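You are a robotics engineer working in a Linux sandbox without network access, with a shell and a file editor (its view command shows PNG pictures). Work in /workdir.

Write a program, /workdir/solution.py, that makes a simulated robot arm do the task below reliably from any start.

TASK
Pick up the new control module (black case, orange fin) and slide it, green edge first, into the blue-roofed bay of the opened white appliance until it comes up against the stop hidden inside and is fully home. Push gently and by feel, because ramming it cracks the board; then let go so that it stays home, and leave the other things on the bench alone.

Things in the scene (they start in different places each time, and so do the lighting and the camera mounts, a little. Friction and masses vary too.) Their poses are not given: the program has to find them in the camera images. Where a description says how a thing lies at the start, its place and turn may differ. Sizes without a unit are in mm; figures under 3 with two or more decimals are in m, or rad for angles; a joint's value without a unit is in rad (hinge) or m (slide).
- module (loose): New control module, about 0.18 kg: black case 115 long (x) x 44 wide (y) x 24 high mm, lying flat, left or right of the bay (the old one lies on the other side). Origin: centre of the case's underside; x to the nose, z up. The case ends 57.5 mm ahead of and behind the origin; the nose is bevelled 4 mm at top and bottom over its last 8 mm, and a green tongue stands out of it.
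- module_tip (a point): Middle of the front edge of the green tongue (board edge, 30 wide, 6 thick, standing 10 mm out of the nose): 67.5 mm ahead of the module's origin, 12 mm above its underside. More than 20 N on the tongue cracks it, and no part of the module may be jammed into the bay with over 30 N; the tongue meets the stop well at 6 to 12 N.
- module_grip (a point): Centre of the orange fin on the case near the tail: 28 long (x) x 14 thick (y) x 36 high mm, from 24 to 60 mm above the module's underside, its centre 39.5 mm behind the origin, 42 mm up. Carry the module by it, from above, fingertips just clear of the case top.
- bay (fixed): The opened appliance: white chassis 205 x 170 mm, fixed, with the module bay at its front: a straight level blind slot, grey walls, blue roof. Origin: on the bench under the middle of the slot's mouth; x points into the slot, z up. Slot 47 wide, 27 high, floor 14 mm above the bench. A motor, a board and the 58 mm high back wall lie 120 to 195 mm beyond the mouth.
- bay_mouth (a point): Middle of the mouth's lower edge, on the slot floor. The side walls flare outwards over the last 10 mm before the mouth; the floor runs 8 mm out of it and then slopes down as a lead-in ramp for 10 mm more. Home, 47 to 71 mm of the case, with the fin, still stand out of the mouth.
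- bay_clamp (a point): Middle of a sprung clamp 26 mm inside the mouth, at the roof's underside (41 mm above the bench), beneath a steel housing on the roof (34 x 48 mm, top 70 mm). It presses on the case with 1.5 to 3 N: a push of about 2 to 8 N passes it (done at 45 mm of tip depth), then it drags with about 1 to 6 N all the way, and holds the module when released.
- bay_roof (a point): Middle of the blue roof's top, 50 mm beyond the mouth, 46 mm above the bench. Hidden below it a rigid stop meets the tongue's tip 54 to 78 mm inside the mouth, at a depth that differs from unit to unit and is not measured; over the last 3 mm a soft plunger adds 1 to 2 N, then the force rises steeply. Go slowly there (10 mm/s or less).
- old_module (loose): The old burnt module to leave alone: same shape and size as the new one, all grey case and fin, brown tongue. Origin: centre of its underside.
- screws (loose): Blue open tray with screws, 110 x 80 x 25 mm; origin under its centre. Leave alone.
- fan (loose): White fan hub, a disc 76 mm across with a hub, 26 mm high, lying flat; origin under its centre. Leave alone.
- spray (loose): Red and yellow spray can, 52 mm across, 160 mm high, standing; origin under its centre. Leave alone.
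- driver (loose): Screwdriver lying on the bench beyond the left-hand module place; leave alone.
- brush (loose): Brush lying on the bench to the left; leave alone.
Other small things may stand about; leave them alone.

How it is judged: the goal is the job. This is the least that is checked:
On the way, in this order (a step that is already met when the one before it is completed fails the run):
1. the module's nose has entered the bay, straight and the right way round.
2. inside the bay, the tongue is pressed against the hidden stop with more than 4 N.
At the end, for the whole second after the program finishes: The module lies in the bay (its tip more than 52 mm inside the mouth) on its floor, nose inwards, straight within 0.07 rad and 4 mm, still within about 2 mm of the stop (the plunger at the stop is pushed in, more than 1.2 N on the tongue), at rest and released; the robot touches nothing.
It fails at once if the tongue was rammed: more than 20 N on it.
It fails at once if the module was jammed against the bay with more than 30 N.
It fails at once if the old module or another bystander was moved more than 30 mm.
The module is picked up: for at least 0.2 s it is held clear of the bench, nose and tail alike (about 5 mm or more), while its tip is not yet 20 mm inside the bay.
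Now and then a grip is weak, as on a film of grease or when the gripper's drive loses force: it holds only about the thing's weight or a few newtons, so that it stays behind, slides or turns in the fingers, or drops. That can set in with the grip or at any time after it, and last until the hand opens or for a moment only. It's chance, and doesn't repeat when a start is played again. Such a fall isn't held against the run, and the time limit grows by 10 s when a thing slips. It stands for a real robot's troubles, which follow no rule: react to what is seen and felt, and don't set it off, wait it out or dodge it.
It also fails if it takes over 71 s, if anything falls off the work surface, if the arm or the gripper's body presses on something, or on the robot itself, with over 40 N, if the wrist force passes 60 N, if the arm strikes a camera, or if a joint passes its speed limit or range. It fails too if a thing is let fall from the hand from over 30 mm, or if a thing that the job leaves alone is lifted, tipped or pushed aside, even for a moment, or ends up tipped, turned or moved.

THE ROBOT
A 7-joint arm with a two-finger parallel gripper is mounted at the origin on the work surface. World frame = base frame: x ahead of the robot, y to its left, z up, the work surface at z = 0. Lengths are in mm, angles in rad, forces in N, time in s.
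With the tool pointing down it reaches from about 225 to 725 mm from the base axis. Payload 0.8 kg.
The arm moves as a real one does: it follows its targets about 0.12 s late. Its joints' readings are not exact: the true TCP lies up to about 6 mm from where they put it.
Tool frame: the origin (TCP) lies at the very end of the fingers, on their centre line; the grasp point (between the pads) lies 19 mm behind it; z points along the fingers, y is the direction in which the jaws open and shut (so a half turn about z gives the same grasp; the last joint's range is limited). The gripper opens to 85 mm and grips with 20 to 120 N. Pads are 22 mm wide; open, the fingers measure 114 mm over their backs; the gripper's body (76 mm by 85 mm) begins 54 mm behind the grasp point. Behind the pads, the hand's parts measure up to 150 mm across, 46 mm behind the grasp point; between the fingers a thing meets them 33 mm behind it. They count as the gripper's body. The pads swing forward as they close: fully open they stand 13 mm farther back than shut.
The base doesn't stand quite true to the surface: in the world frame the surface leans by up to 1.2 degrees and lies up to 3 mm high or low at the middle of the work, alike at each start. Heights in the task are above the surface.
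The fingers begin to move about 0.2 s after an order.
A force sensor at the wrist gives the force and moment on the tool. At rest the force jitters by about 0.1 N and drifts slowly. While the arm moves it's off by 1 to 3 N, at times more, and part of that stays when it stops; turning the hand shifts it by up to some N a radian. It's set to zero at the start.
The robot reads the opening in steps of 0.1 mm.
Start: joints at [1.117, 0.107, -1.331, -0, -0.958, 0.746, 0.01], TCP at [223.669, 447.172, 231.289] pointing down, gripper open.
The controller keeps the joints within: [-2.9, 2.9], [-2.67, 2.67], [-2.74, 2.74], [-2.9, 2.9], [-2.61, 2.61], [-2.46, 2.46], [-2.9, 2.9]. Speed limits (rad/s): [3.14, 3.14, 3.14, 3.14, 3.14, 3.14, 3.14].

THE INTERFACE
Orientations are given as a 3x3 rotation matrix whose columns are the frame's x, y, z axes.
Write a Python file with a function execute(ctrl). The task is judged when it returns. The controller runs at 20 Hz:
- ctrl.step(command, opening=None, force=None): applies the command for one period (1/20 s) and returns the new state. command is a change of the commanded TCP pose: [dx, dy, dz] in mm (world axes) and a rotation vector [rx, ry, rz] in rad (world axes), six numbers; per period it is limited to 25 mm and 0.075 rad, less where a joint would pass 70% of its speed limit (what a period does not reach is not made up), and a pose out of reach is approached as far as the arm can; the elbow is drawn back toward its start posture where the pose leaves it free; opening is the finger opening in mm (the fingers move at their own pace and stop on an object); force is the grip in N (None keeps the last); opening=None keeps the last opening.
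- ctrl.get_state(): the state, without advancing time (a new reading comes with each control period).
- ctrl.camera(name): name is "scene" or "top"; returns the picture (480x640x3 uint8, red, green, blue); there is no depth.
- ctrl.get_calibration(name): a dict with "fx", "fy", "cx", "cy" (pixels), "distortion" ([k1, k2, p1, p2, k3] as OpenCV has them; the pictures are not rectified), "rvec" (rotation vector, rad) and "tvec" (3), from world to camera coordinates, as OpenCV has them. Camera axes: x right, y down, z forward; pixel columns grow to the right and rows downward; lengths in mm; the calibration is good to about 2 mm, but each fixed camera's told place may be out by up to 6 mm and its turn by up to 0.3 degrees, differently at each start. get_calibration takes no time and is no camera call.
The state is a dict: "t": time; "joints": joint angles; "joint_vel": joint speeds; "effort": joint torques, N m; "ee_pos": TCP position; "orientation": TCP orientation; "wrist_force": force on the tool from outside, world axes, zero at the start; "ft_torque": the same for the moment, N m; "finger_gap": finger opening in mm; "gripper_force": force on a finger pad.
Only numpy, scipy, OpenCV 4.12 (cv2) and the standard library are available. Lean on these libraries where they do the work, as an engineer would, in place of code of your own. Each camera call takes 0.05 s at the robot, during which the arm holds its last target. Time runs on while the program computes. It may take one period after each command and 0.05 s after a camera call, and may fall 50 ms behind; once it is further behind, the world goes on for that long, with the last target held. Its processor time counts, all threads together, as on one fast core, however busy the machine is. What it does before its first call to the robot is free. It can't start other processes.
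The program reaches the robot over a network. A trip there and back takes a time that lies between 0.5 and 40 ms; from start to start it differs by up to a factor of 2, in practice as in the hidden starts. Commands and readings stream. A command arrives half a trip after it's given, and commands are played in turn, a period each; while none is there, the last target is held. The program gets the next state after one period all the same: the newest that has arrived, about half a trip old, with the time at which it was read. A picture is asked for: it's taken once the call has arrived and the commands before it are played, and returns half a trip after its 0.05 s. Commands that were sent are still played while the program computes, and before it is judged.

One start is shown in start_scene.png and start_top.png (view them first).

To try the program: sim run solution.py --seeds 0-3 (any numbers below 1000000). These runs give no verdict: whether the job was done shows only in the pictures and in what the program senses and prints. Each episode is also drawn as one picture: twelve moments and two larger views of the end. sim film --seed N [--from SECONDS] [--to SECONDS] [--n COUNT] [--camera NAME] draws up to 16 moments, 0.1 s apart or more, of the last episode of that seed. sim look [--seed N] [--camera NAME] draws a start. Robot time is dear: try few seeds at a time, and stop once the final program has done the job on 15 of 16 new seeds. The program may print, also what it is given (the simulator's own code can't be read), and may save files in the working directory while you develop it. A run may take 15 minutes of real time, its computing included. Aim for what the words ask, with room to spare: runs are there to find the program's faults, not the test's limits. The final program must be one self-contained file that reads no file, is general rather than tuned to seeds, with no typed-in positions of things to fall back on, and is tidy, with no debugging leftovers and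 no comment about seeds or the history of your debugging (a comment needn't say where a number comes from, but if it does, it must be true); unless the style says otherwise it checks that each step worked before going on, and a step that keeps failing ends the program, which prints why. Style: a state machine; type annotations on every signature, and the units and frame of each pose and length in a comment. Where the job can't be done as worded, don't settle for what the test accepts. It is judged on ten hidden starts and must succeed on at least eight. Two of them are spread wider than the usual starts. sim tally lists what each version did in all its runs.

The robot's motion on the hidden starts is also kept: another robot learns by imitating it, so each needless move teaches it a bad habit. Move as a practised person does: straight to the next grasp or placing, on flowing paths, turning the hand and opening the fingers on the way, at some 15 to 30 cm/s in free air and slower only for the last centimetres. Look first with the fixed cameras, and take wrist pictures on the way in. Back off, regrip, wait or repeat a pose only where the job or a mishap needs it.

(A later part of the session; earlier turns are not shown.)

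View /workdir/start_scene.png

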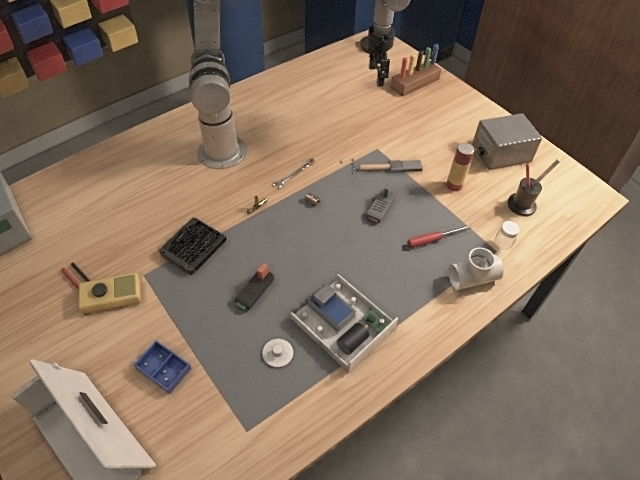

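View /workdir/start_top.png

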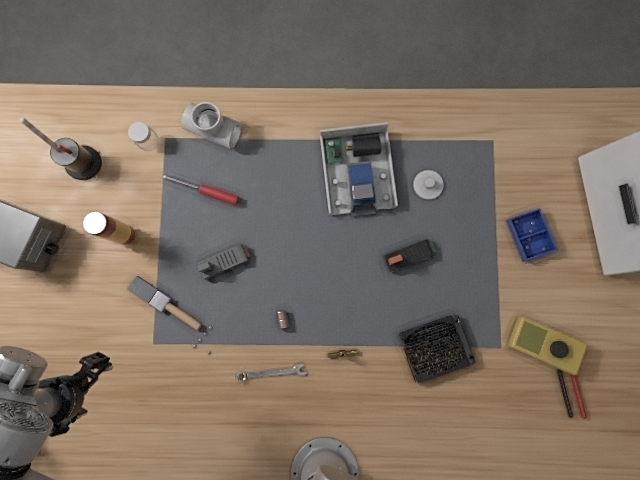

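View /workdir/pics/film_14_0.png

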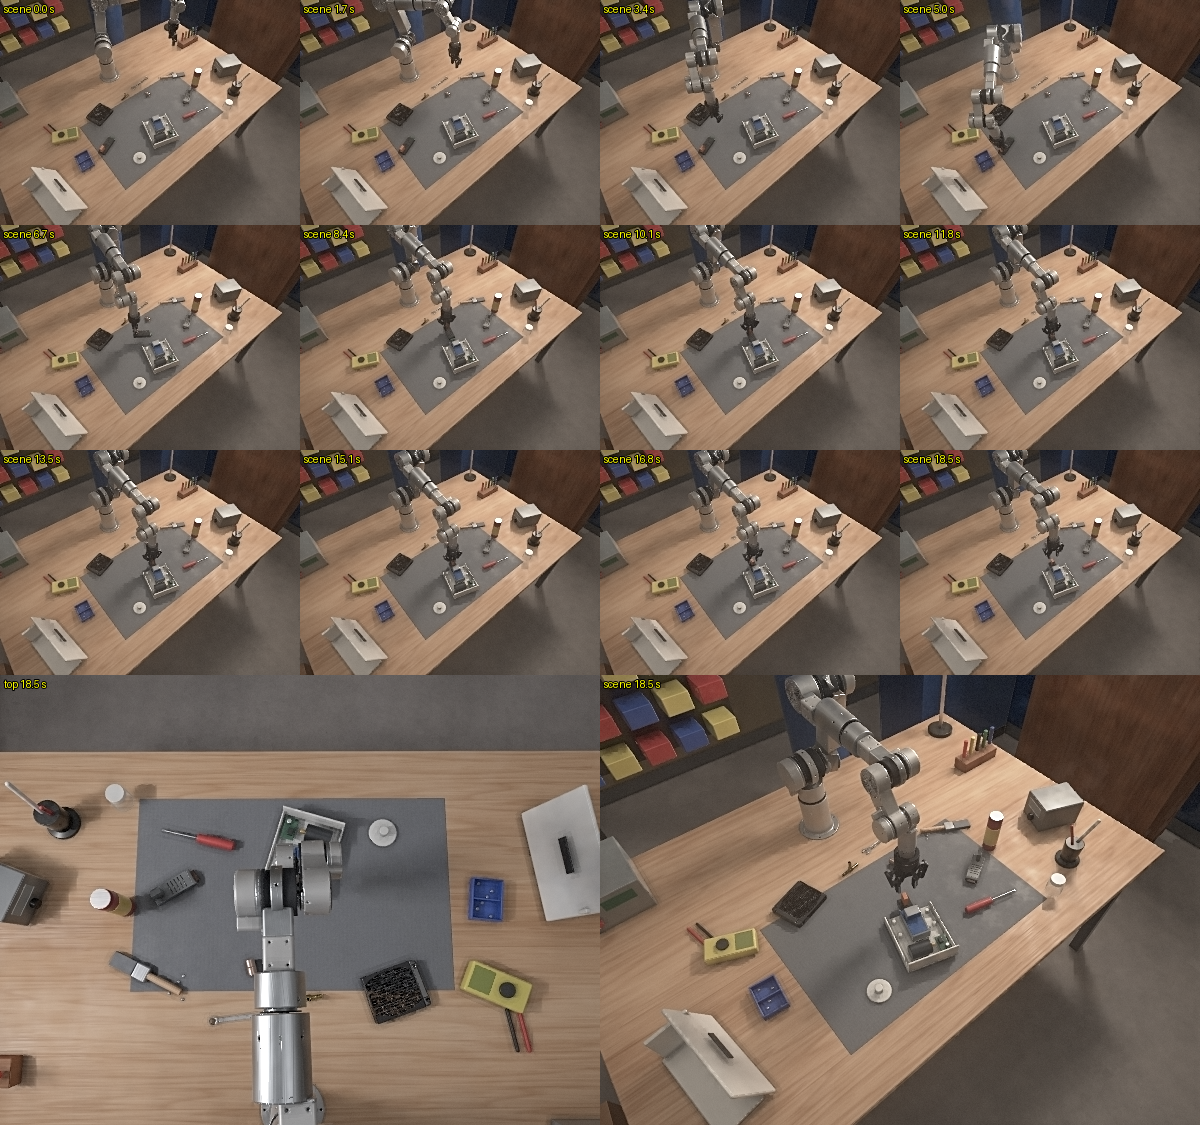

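```bash
cd /workdir; cat > ta.py <<'E'
import sys,pickle
from solution import *
from tv import draw
A=[]
for k in sys.argv[1:]:
    d=pickle.load(open(f"data/r{k}.pkl","rb"))
    i=[i for i in d["I"] if i["name"]=="aim" and i["cam"]=="scene"][0];c=Camera(d["cal"]["scene"]);c.pose=i["campose"];c.show(i["im"])
    held=[s for s in d["L"] if s["t"]>i["state"]["t"]][0]["held"]
    T=i["target"]@held
    e=Shape([box((0,10),(0,1),(0,1))]);e.pieces=MODULE.pieces;e.hides=lambda p,q:np.ones(len(p),bool)
    r=[draw(c,e,T,40,640),draw(c,MODULE,T,40,640,[(HAND,T@GRASP)])]
    c.show([i for i in d["I"] if i["cam"]=="scene"][-1]["im"]);r.append(draw(c,e,T@pose((80,0,0)),40,640))
    A.append(np.hstack(r))
cv2.imwrite("z1.png",np.vstack(A))
E
python3 ta.py 17068 18251
```

View /workdir/z1.png

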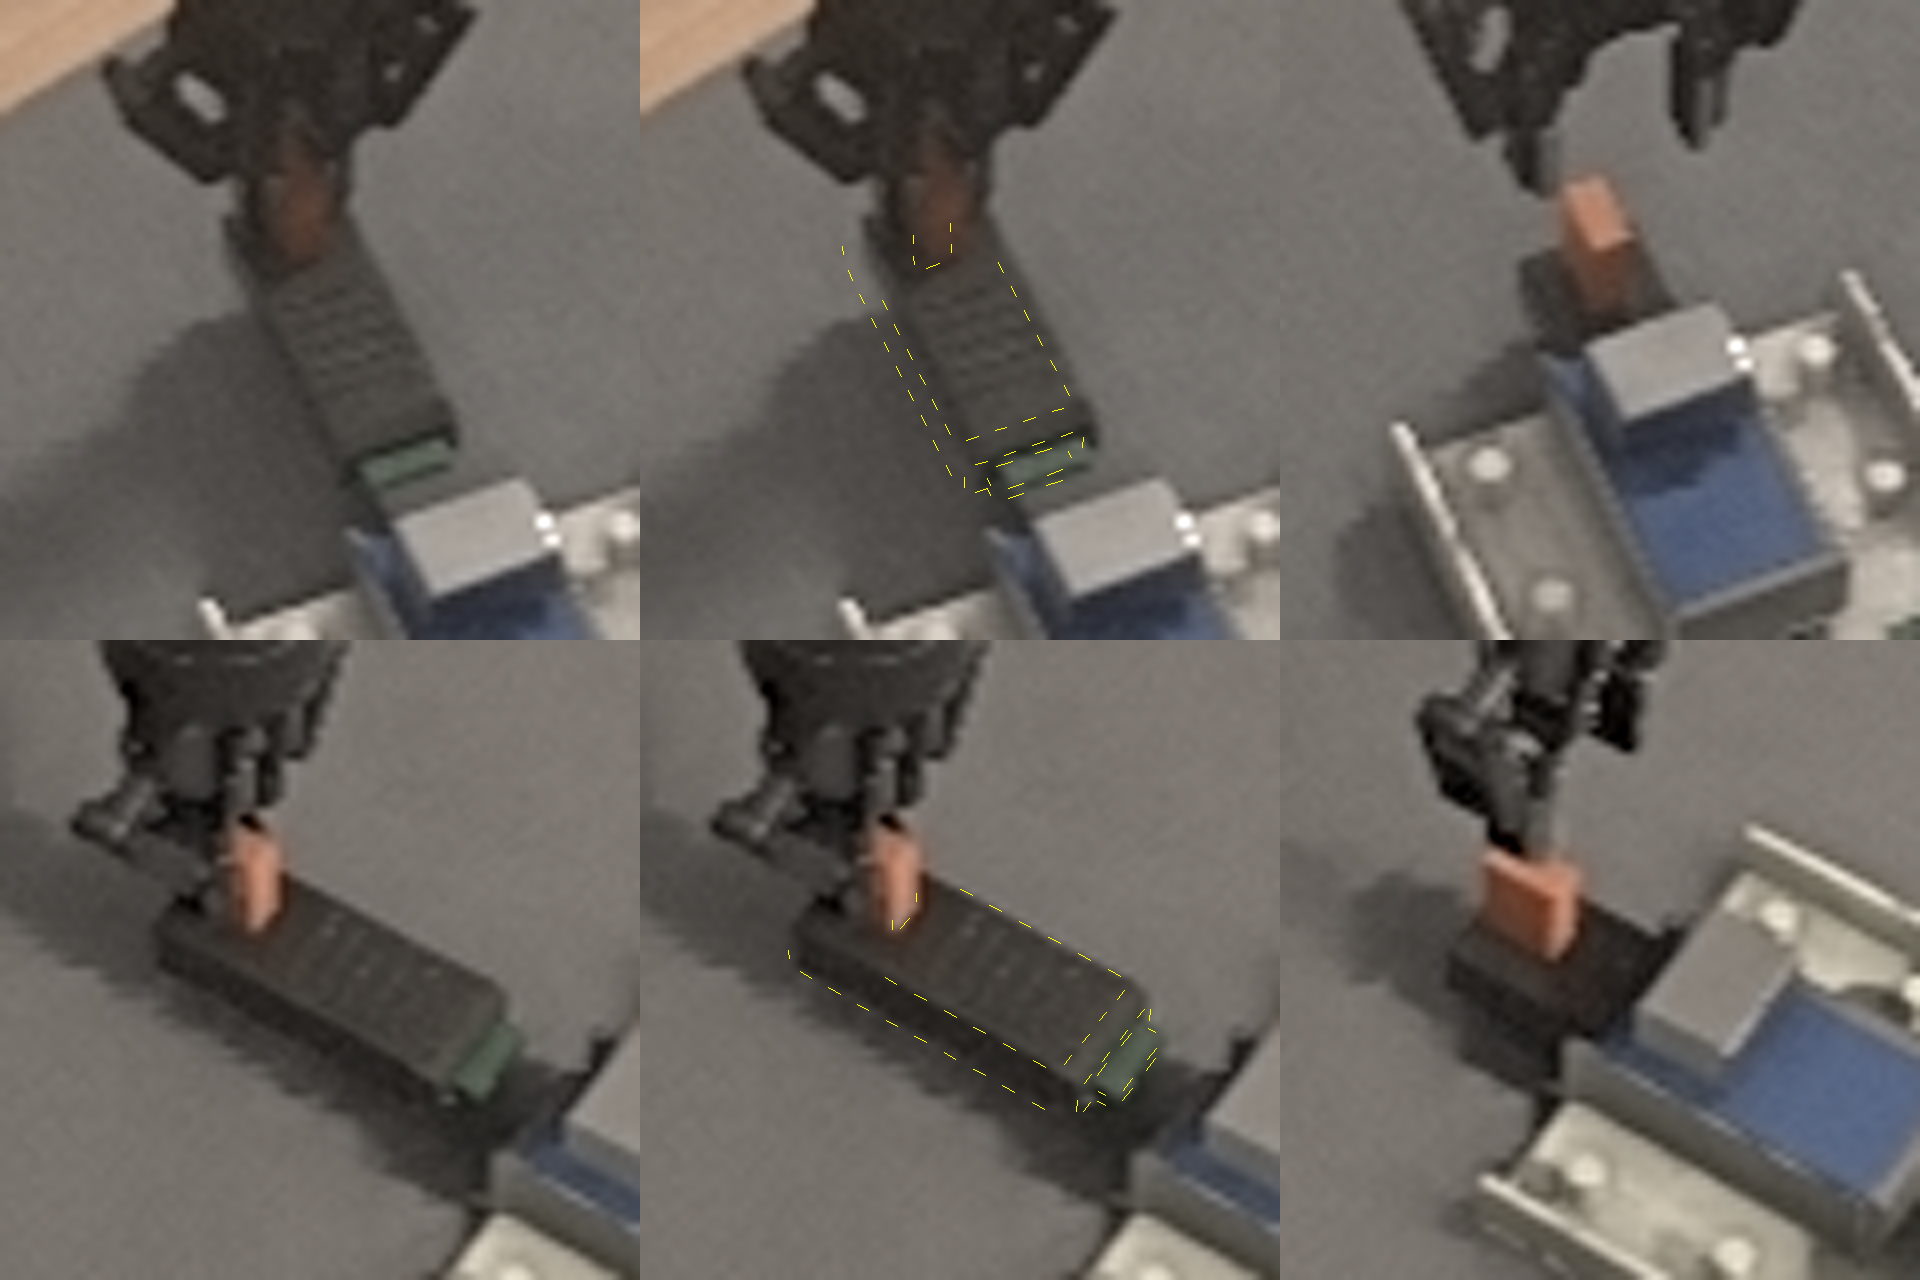

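```bash
cd /workdir; python3 - <<'E'
s=open("vis.py").read()
a=s.index("    def find_edges(");b=s.index("# The part of the bench")
s=s[:a]+'''
'''+s[b:]
a=s.index("def match(")
s=s[:a]+'''def placed(poses: Array, points: Array) -> Array:
    """A thing's points (own frame, mm) in the bench frame, for each of many poses."""
    return points @ poses[:, :3, :3].transpose(0, 2, 1) + poses[:, None, :3, 3]


def colour_score(cameras: Sequence[Camera], marks: Marks) -> Score:
    """Rates poses of a thing by how well its colours fit the pictures, from 0 to 1."""
    def score(poses: Array) -> Array:
        fits = [np.mean([camera.likeness(colour, placed(poses, points)) for camera in cameras], axis=(0, 2))
                for colour, _, points in marks]
        return np.average(fits, axis=0, weights=[weight for _, weight, _ in marks])
    return score


def edge_score(camera: Camera, shape: Shape, guess: Pose, covers: Covers) -> Score:
    """Rates poses near the guess by the steps in colour under the shape's visible edges, from 0 to 1."""
    pieces = shape.edges_seen_from(relative(guess, camera.pose)[:3, 3])
    for cover, where in covers:
        middles = apply(relative(where, guess), pieces[:, 2])
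        pieces = pieces[~cover.hides(middles, relative(where, camera.pose)[:3, 3])]
    if not len(pieces):
        return lambda poses: np.zeros(len(poses))
    pixels = camera.project(apply(guess, pieces))
    along = pixels[:, -1] - pixels[:, 0]
    length = np.linalg.norm(along, axis=1)
    normal = along[:, ::-1] * (1, -1) / length[:, None]
    offsets = np.arange(-8.5, 8.51, 0.25)  # px across each piece
    profile = camera.sample(pixels[:, :, None] + offsets[:, None] * normal[:, None, None]).mean(axis=1)
    profile += 1.5 * (profile - profile.mean(axis=-1, keepdims=True))  # hue counts more than shade
    step = np.linalg.norm(profile[:, 4:] - profile[:, :-4], axis=-1)
    strength = step / (step + 40)

    def score(poses: Array) -> Array:
        across = ((camera.project(placed(poses, pieces[:, 2])) - pixels[:, 2]) * normal).sum(axis=-1)
        lookup = np.broadcast_arrays(np.arange(len(pieces)), (across + 8) / 0.25)
        return np.average(map_coordinates(strength, lookup, order=1), axis=1, weights=length)
    return score


def best_of(score: Score, poses: Array) -> tuple[Pose, float]:
    """The pose that rates highest, and its rating."""
    ratings = score(poses)
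    return poses[np.argmax(ratings)], float(ratings.max())


def best_near(score: Score, guess: Pose, spread: Sequence[float], pivot: Pose = pose()) -> Pose:
    """The pose that rates highest within `spread` of the guess.

    The spread is along (mm) and about (rad) the axes of `pivot`, a frame in the thing's own.
    """
    free = np.flatnonzero(spread)

    def poses(values: Array) -> Array:
        change = np.zeros((len(values), 6))
        change[:, free] = values
        frames = np.tile(np.eye(4), (len(values), 1, 1))
        frames[:, :3, 3], frames[:, :3, :3] = change[:, :3], Rotation.from_rotvec(change[:, 3:]).as_matrix()
        return guess @ pivot @ frames @ np.linalg.inv(pivot)

    best = differential_evolution(lambda values: -score(poses(values.T)), [(-spread[i], spread[i]) for i in free],
                                  x0=np.zeros(len(free)), maxiter=25, popsize=25, tol=0.003,
                                  vectorized=True, updating="deferred", polish=False, seed=0)
    return poses(best.x[None])[0]


def search_bench(cameras: Sequence[Camera], marks: Marks, keep: int, yaws: Array) -> Pose:
    """Rough pose of a thing on the bench: each yaw (rad) at the `keep` places richest in its first colour."""
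    colour, _, points = marks[0]
    anchor = points.mean(axis=0)
    spots = WORK_AREA + (0, 0, anchor[2])
    likeness = np.sum([camera.likeness(colour, spots) for camera in cameras], axis=0)
    spots = spots[np.argsort(-likeness)[:keep]]
    poses = np.tile([pose(yaw=yaw) @ pose(-anchor) for yaw in yaws], (len(spots), 1, 1, 1))
    poses[..., :3, 3] += spots[:, None]
    return best_of(colour_score(cameras, marks), poses.reshape(-1, 4, 4))[0]


def fit(cameras: Sequence[Camera], shape: Shape, marks: Marks, guess: Pose, spread: Sequence[float],
        covers: Covers = (), pivot: Pose = pose()) -> tuple[Pose, float]:
    """The pose near the guess at which edges and colours fit best, and how well its colours do (0 to 1)."""
    colours = colour_score(cameras, marks)
    edges = [edge_score(camera, shape, guess, covers) for camera in cameras]
    found = best_near(lambda poses: 0.4 * colours(poses) + np.mean([edge(poses) for edge in edges], axis=0),
                      guess, spread, pivot)
    return found, float(colours(found[None])[0])
'''
s=s.replace("import convolve1d","import convolve1d, map_coordinates")
s=s.replace("Span = tuple[float, float]\n","Span = tuple[float, float]\nScore = Callable[[Array], Array]  # rates each of a stack of poses\n")
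s=s.replace("# Spots of known colour","# Shapes that may stand in a camera's way, with their poses.\nCovers = Sequence[tuple[Shape, Pose]]\n\n# Spots of known colour")
s=s.replace('''BAY_MARKS: Marks''','''HELD_MARKS: Marks = [("orange", 0.35, grid([-26], (-5.5, 5.5), (27, 38, 50))), *MODULE_MARKS[1:]]
SLOTTED_MARKS: Marks = [MODULE_MARKS[0], ("dark", 0.15, grid((-54, -36, -18), [-20], (3, 22)))]
BAY_MARKS: Marks''')
open("vis.py","w").write(s)

s=open("ctl.py").read()
s=s.replace('''        self.target = START  # commanded hand pose
''','''        self.target = START  # commanded hand pose
        self.squeeze = GRIP_FORCE  # N
''').replace("opening, GRIP_FORCE)","opening, self.squeeze)").replace("GRIP_FORCE = 60.0  # N\n","").replace("FLIP = np","GRIP_FORCE, LIGHT_GRIP = 60.0, 20.0  # N\nSENSOR = np.array([0.0, 0.0, 172.0])  # where moments are measured, hand frame, mm\nFLIP = np")
a=s.index("    @property\n    def force");b=s.index("    @property\n    def gap")
s=s[:a]+'''    @property
    def wrench(self) -> Array:
        """Rows of force (N) and moment about the sensor (N m) in bench axes, sensor offset included."""
        return np.array([self.state["wrist_force"], self.state["ft_torque"]]) @ BENCH[:3, :3]

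'''+s[b:]
s=s.replace('''    speeds = np.interp(lengths.sum() - np.cumsum(lengths), (10, 60), (min(landing, speed), speed))
''','''    gone = np.cumsum(lengths)
    speeds = np.minimum(speed, np.minimum(90 + 5 * gone, landing + 4 * (gone[-1] - gone)))
''').replace("landing: float = 90.0","landing: float = 60.0")
a=s.index("# Places of the TIP");b=s.index("    def clearance(");c=s.index("    def survey(");e=s.index("def execute(")
s=s[:a]+'''# Places of the TIP frame in the bay's frame, mm.
LOOK = np.array([-30.0, 0.0, 20.0])  # where the held module is looked at before it goes in
ENTRY = np.array([-9.0, 0.0, 14.7])  # lined up, just above the floor's level and still touching nothing
FLOOR = 14.0
SLOW_DEPTH = 48.0  # the stop may be near from here on
HOME_DEPTHS = (49.0, 84.0)  # where the stop can be, with a margin for what the cameras get wrong

SLIDE_SPEED, SEAT_SPEED = 30.0, 9.0  # mm/s
SEAT_FORCE = 7.5  # N on the tongue at which the push ends; the arm's lag adds about 1 N
JAM_FORCE = 14.0  # N
# How far the hand gives, per N of push: it sinks (mm) and pitches nose-down (rad).
SINK, DIP = 0.3, 0.0022
DROOP_LIMIT = 0.07  # rad the module may have turned in the fingers
MISHAPS = 5


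class State(Enum):
    SURVEY = auto()
    REACH = auto()
    GRIP = auto()
    CARRY = auto()
    AIM = auto()
    INSERT = auto()
    RELEASE = auto()
    CHECK = auto()
    BACK_OUT = auto()
    SET_DOWN = auto()
    FIND_AGAIN = auto()
    DONE = auto()


class Failure(Exception):
    """The job can't go on; the message says why."""


def beyond(value: float, low: float, high: float) -> float:
    """How far a value lies outside a band, signed."""
    return float(value - np.clip(value, low, high))


def drooped(angle: float) -> Pose:
    """The module in the hand's frame, once it has turned nose-down between the pads by `angle` (rad)."""
    return relative(GRASP, FIN) @ pose(pitch=angle) @ np.linalg.inv(FIN)


def resting_in_slot(depth: float) -> Pose:
    """The released module in the bay's frame, with its tip at `depth` (mm).

    Short of the clamp it rocks back over the floor's edge, until the tail meets the bench or the nose the roof.
    """
    rocked = np.interp(depth, (-10, 5, 30, 38, 44), (0.0, 0.12, 0.15, 0.08, 0.0))
    return pose((-8, 0, np.interp(depth, (-10, 8), (0, FLOOR))), pitch=-rocked) @ relative(TIP, pose((depth + 8, 0, 0)))


class Job:
    """The state machine. Each state is a method that returns the next state."""

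    def __init__(self, ctrl: Any) -> None:
        self.ctrl = ctrl
        self.arm = Arm(ctrl)
        self.cameras = {name: Camera(ctrl.get_calibration(name)) for name in ("top", "scene")}
        self.bay = self.module = self.can = pose()  # bench frame; set by the survey
        self.berth = pose()  # hand pose that would put the held module on a free spot of the bench
        self.held = drooped(0.0)  # the module in the hand's frame
        self.tare = np.zeros((2, 3))  # the wrench read with the module hanging free
        self.in_slot = False  # the module to be gripped already lies in the bay's mouth
        self.stop_felt = False
        self.jams = 0
        self.mishaps = 0

    def run(self) -> None:
        state = State.SURVEY
        while state is not State.DONE:
            state = getattr(self, state.name.lower())()

    def mishap(self, what: str, remedy: State) -> State:
        """Report a step that failed and go to its remedy, unless steps keep failing."""
        self.mishaps += 1
        if self.mishaps > MISHAPS:
            raise Failure(f"{what}, after {MISHAPS} earlier mishaps")
        print(f"{self.arm.state['t']:.1f} s: {what}.")
        return remedy

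    def look(self, *names: str) -> list[Camera]:
        for name in names:
            self.cameras[name].show(self.ctrl.camera(name))
        return [self.cameras[name] for name in names]

    def fin_lost(self) -> bool:
        return not FIN_GAP[0] < self.arm.gap < FIN_GAP[1]

    def hand_for(self, tip: Pose) -> Pose:
        """The hand pose that puts the held module's TIP frame at `tip` (bay frame)."""
        return self.bay @ tip @ np.linalg.inv(self.held @ TIP)

    def tip_for(self, hand: Pose) -> Pose:
        """The held module's TIP frame (bay frame) at a hand pose."""
        return relative(self.bay, hand @ self.held @ TIP)

    def contact(self) -> tuple[Array, float]:
        """The bay's force on the module (N, bay axes) and its nose-down moment about the slot's throat (N m)."""
        force, moment = (self.arm.wrench - self.tare) @ self.bay[:3, :3]
        lever = (apply(relative(self.bay, self.arm.hand), SENSOR) - THROAT[:3, 3]) / 1000
        return force, float((moment + np.cross(lever, force))[1])

'''+s[b:c]+'''    def survey(self) -> State:
        """Find the bay in each camera, make the cameras agree on it, and find the can and the module."""
        top, scene = cameras = self.look("top", "scene")
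        rough = search_bench([top], BAY_MARKS, 900, np.radians(np.arange(-90, 91, 4)))
        from_top, score = fit([top], BAY, BAY_MARKS, rough, (8, 8, 0, 0, 0, 0.08), pivot=pose((92, 0, 0)))
        if score < 0.5:
            raise Failure("the appliance is not to be seen")
        rough = best_near(colour_score([scene], BAY_MARKS), from_top, (25, 25, 0, 0, 0, 0))
        from_scene, _ = fit([scene], BAY, BAY_MARKS, rough, (8, 8, 0, 0, 0, 0.03), pivot=pose((92, 0, 0)))
        apart = relative(from_top, from_scene)
        self.bay = from_top @ pose(0.4 * apart[:3, 3], 0.4 * yaw_of(apart))
        for camera, seen in ((top, from_top), (scene, from_scene)):
            camera.pose = self.bay @ relative(seen, camera.pose)
        self.can = search_bench(cameras, CAN_MARKS, 1500, np.zeros(1))
        if not self.find_module(cameras, 0.45):
            raise Failure("the new module is not to be seen")
        return State.REACH

    def find_module(self, cameras: Sequence[Camera], enough: float) -> bool:
        """Look for the module lying flat on the bench. True if its colours fit well enough."""
        rough = search_bench(cameras, MODULE_MARKS, 600 // len(cameras) ** 2, np.radians(np.arange(0, 360, 6)))
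        self.module, score = fit(cameras, MODULE, MODULE_MARKS, rough, (9, 9, 0, 0, 0, 0.16))
        self.in_slot = False
        return score > enough

    def reach(self) -> State:
        """Bring the open fingers down on either side of the fin."""
        goal = self.module @ GRASP
        turn = wrist_turn(goal)
        # What the wrist can't turn, the closing jaws turn the module by.
        goal = goal @ pose(yaw=-beyond(turn, -WRIST_RANGE, WRIST_RANGE))
        drop = min(110.0, self.arm.target[2, 3] - goal[2, 3])
        self.arm.squeeze = GRIP_FORCE
        self.arm.follow(self.route(goal, 0 * UP, drop * UP, HAND_OUTLINE, 0.1), OPENING, self.arm.guard(15.0))
        self.arm.catch_up(2.5)
        if np.linalg.norm((self.arm.hand - goal)[:3, 3]) > 6:
            return self.mishap("the hand did not get down to the fin", State.RELEASE)
        return State.GRIP

    def grip(self) -> State:
        """Close the jaws until they stand still, and check that the fin is between them."""
        arm = self.arm
        gaps, wrenches = [arm.gap], []
        for _ in range(30):
            arm.step(arm.target, 0.0)
            gaps.append(arm.gap)
            wrenches.append(arm.wrench)
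            if arm.gap < FIN_GAP[1] and np.ptp(gaps[-3:]) < 0.25:
                break
        if self.fin_lost():
            return self.mishap("the fingers missed the fin", State.RELEASE)
        self.held, self.berth = drooped(0.0), arm.target
        self.tare = np.mean(wrenches[1:4], axis=0) + MODULE_LOAD @ arm.target[:3, :3].T
        if not self.in_slot:
            return State.CARRY
        depth, side, _ = self.tip_for(arm.target)[:3, 3]
        level = self.hand_for(pose((depth, side, ENTRY[2])))
        arm.follow(timed(curve(arm.target, level), SLIDE_SPEED), stop=arm.guard(10.0))
        return State.INSERT

    def carry(self) -> State:
        """Lift the module and swing it, low over the bench, to the front of the bay."""
        arm = self.arm
        path = self.route(self.hand_for(pose(LOOK)), 55 * UP, 25 * UP - 25 * self.bay[:3, 0], LOAD_OUTLINE, 0.17)
        lifted = 2 + int(np.argmax([hand[2, 3] > self.berth[2, 3] + 28 for hand in path]))
        if arm.follow(path[:lifted], stop=self.fin_lost):
            angles = np.arange(0, 0.6, 0.05)
            ratings = colour_score(self.look("scene"), HELD_MARKS)(np.array(
                [arm.hand @ pose(shift) for shift in grid(*[np.arange(-9, 10, 3)] * 2, [0])]
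            )[None].__matmul__(np.array([drooped(a) for a in angles])[:, None]).reshape(-1, 4, 4)).reshape(len(angles), -1).max(axis=1)
            print("lift", arm.hand[2, 3], ratings)
            arm.follow(path[lifted:], stop=self.fin_lost)
        if self.fin_lost():
            return self.mishap("the module slipped out of the fingers", State.RELEASE)
        arm.catch_up(1.0)
        self.berth = self.hand_for(pose((LOOK[0] - 10, 0, 0)))
        return State.AIM

    def aim(self) -> State:
        """See how the module sits in the hand, in the same picture as the bay, and line it up with the slot."""
        arm = self.arm
        cameras = self.look("scene")
        hand = arm.target
        covers = [(HAND, hand), (BAY, self.bay)]
        rough = best_near(colour_score(cameras, HELD_MARKS), hand @ drooped(0.2), (14, 14, 0, 0, 0.4, 0), FIN)
        seen, score = fit(cameras, MODULE, HELD_MARKS, rough, (8, 8, 0, 0, 0.15, 0), covers, FIN)
        droop = pitch_of(relative(hand, seen))
        print("aim", score, np.degrees(droop), relative(hand @ self.held, seen)[:3, 3])
        if score < 0.45 or abs(droop) > DROOP_LIMIT:
            return self.mishap("the module has turned in the fingers", State.SET_DOWN)
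        seen, _ = fit(cameras, MODULE, HELD_MARKS, hand @ self.held, (14, 14, 0, 0, 0, 0), covers)
        along, across, _ = relative(hand @ self.held, seen)[:3, 3]
        print(along, across)
        # The jaws centre the fin, so a sideways offset is the cameras' error, and the bay shares it.
        self.held = self.held @ pose((along, 0, 0))
        correction = pose(-across * hand[:3, 1])
        self.bay = correction @ self.bay
        for camera in self.cameras.values():
            camera.pose = correction @ camera.pose

        start, wrenches = self.tip_for(hand)[:3, 3], []
        for share in np.linspace(0, 1, 12)[1:]:
            eased = share * share * (3 - 2 * share)
            arm.step(self.hand_for(pose(start + (ENTRY - start) * (share, eased, eased))))
            wrenches.append(arm.wrench)
        self.tare = np.median(wrenches, axis=0)
        return State.INSERT

    def insert(self) -> State:
        """Slide the module in, yielding to the slot's walls, until the push rises steeply at the stop."""
        arm = self.arm
        tip = self.tip_for(arm.target)
        depths, pushes, push, blocked = [], [], 0.0, 0
        for _ in range(round(15 / PERIOD)):
            force, moment = self.contact()
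            depth = self.tip_for(arm.hand)[0, 3]
            push += 0.5 * (-force[0] - push)
            depths.append(depth)
            pushes.append(push)
            # The drag is what the push was just before the plunger's 3 mm.
            drag = np.interp(depth - 4, np.maximum.accumulate(depths), pushes, left=3.5)
            if self.fin_lost() or depth > HOME_DEPTHS[1]:
                return self.mishap("the fingers slid along the fin", State.RELEASE)
            if depth > HOME_DEPTHS[0] and push > np.clip(drag, 2, 7) + SEAT_FORCE:
                print("home", depth, drag, push, self.tip_for(arm.hand)[1:3, 3], force, moment)
                self.stop_felt = True
                return State.RELEASE
            limit = np.interp(depth, (20, 30, HOME_DEPTHS[0] - 1, HOME_DEPTHS[0]), (10, JAM_FORCE, JAM_FORCE, 18))
            blocked = blocked + 1 if push > limit - 2.5 else 0
            if blocked * PERIOD > 1.0 or np.linalg.norm(force[1:]) > JAM_FORCE:
                break
            speed = np.interp(depth, (SLOW_DEPTH - 10, SLOW_DEPTH - 2), (SLIDE_SPEED, SEAT_SPEED))
            velocity = (min(speed, 3 * (limit - push)), 2.0 * beyond(force[1], -0.8, 0.8), 0.6 * beyond(force[2], -2, 2))
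            rocking = THROAT @ pose(pitch=PERIOD * 0.04 * beyond(moment, -0.15, 0.15)) @ np.linalg.inv(THROAT)
            tip = pose(PERIOD * np.array(velocity)) @ rocking @ tip
            arm.step(self.hand_for(tip) @ pose((0, 0, SINK * push), pitch=-DIP * push))
        return self.mishap("the module jammed short of the stop", State.BACK_OUT)

    def release(self) -> State:
        """Take the strain out of the arm so that it won't spring, open the fingers and rise."""
        arm = self.arm
        arm.follow(timed(curve(arm.target, arm.hand @ pose((2, 0, 0))), 60.0))
        arm.follow([arm.target] * 20, OPENING, lambda: arm.gap > 22)
        if arm.gap <= 22:
            raise Failure("the fingers don't open")
        arm.follow(timed(curve(arm.target, pose(arm.target[:3, 3] + 75 * UP, yaw_of(arm.target))), landing=TRAVEL_SPEED))
        return State.CHECK

    def check(self) -> State:
        """See whether the module lies in the slot, and whether it has stayed home."""
        cameras = self.look("scene")
        rests = self.bay @ np.array([resting_in_slot(depth) for depth in np.arange(-10, HOME_DEPTHS[1])])
        rough, _ = best_of(colour_score(cameras, SLOTTED_MARKS), rests)
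        play = np.interp(relative(self.bay, rough @ TIP)[0, 3], (10, 40), (1.0, 0.2))
        seen, score = fit(cameras, MODULE, SLOTTED_MARKS, rough, (6, 8 * play, 0, 0, 0, 0.2 * play), [(BAY, self.bay)], TIP)
        depth = relative(self.bay, seen @ TIP)[0, 3]
        print("check", score, relative(self.bay, seen @ TIP)[:3, 3], np.degrees(yaw_of(relative(self.bay, seen))))
        self.module, self.in_slot = seen, score > 0.55 and depth > -8
        remedy = State.REACH if self.in_slot else State.FIND_AGAIN
        if not self.stop_felt:
            return remedy
        if self.in_slot and depth > HOME_DEPTHS[0]:
            print(f"The module is home, its tip about {depth:.0f} mm inside the bay.")
            return State.DONE
        self.stop_felt = False
        return self.mishap("the module is not home after all", remedy)

    def back_out(self) -> State:
        """Draw a jammed module out again. Aim anew, or, if that has been tried, grip it anew."""
        arm = self.arm
        arm.follow(timed(curve(arm.target, arm.hand), 60.0))
        tip = self.tip_for(arm.target)
        clear = self.hand_for(pose((LOOK[0] - tip[0, 3], 0, 0)) @ tip)[:3, 3]
        if not arm.follow(timed(curve(arm.target, self.hand_for(pose(LOOK)), [clear] * 4), 40.0), stop=arm.guard(18.0)):
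            return self.mishap("the module is stuck in the slot", State.RELEASE)
        arm.catch_up(1.0)
        self.berth = self.hand_for(pose((LOOK[0] - 10, 0, 0)))
        self.jams += 1
        return State.AIM if self.jams == 1 and not self.in_slot else State.SET_DOWN

    def set_down(self) -> State:
        """Lower the module onto the bench in a light grip, which lets it settle flat."""
        arm = self.arm
        arm.squeeze = LIGHT_GRIP
        above = np.r_[self.berth[:2, 3], arm.target[2, 3]]
        arm.follow(timed(curve(arm.target, self.berth, [above]), 50.0, 20.0), 0.0, arm.guard(9.0))
        return State.RELEASE

    def find_again(self) -> State:
        """Find the module on the bench, drawing the arm back out of the way if it has to."""
        arm = self.arm
        if self.find_module(self.look("scene"), 0.6):
            return State.REACH
        bearing = np.arctan2(arm.target[1, 3], arm.target[0, 3]) + 0.6
        arm.follow(timed(curve(arm.target, pose(yaw=bearing) @ pose((290, 0, 220), wrist_turn(arm.target)),
                               [np.r_[arm.target[:2, 3], 220]]), landing=TRAVEL_SPEED))
        if not self.find_module(self.look("top", "scene"), 0.45):
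            raise Failure("the module is not lying flat anywhere in view")
        return State.REACH


'''+s[e:]
s=s.replace('''    def catch_up(''','''    def guard(self, limit: float) -> Callable[[], bool]:
        """A test for the force having changed by more than `limit` (N) from what it is now."""
        before = self.wrench[0]
        return lambda: bool(np.linalg.norm(self.wrench[0] - before) > limit)

    def catch_up(''')
s=s.replace("UP = np.array","""FIN = pose((-39.5, 0, 44))  # module frame: the middle of what the pads hold
THROAT = pose((15, 0, 26))  # bay frame: the point about which the module is let rock as it goes in
MODULE_LOAD = np.array([[0, 0, -1.8], [0, 0.07, 0]])  # its weight (N) and moment (N m), hand axes
UP = np.array""")
open("ctl.py","w").write(s)
E
cat vis.py ctl.py > solution.py; cat solution.py harness.py > dev.py
cat > ts.py <<'E'
import pickle,time
import solution
from solution import *
np.set_printoptions(precision=1,suppress=True,linewidth=200)
f=lambda T:np.r_[T[:2,3],np.degrees(yaw_of(T))]
of=solution.fit;R=[]
def nf(*a,**k):
    r=of(*a,**k);R.append(r);return r
solution.fit=nf
class C:
    def __init__(s,d):s.d=d
    def get_state(s):return {}
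    def get_calibration(s,n):return s.d[n+"_cal"]
    def camera(s,n):return s.d[n][0]
for i in range(8):
    j=Job(C(pickle.load(open(f"data/s{i}.pkl","rb"))));R.clear();t=time.process_time();j.survey();t=time.process_time()-t
    j.find_module([j.cameras["scene"]],0)
    print(i,"%.2f"%t,f(j.can),*["%s %.2f"%(f(a),b) for a,b in R])
E
python3 ts.py
```

```text
0 0.30 [493. 453.   0.] [562.   -0.5 -16.8] 0.99 [554.    1.3 -17. ] 0.58 [ 521.9 -354.1  113.4] 0.72 [ 521.4 -354.7  114. ] 0.58
1 0.28 [545. 481.   0.] [631.8  14.5  15.4] 0.90 [642.5   3.7  15.3] 0.71 [594.8 262.8 169.7] 0.66 [593.6 263.5 170.2] 0.55
2 0.28 [505. 501.   0.] [626.3  60.3 -13.9] 0.97 [621.   63.5 -14. ] 0.55 [ 552.8 -283.3   -5.4] 0.71 [ 553.  -283.1   -5.3] 0.70
3 0.28 [529. 501.   0.] [ 638.8 -107.2    3. ] 0.92 [ 640.5 -106.9    3. ] 0.57 [ 549.7 -326.6  102.9] 0.72 [ 550.  -325.9  102.9] 0.63
4 0.28 [553. 501.   0.] [604.2 -77.  -14.5] 0.92 [607.8 -75.9 -14.4] 0.53 [551.1 211.9  78.5] 0.55 [544.6 213.   78.7] 0.48
5 0.27 [557. 445.   0.] [588.8 -39.8  -7.6] 0.95 [592.2 -44.6  -7.4] 0.72 [ 446.2 -279.8   99.6] 0.68 [ 445.  -279.6   99.2] 0.59
6 0.28 [493. 469.   0.] [559.6  71.5  -4.2] 0.75 [565.4  72.2  -4.2] 0.39 [ 462.8 -221.8 -144.8] 0.55 [ 462.6 -222.  -144.1] 0.57
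7 0.28 [505. 501.   0.] [514.5  27.9  -9.3] 0.97 [516.2  31.6  -9.8] 0.54 [595.8 208.  -55.4] 0.57 [ 271.8 -230.2 -144.4] 0.41
```

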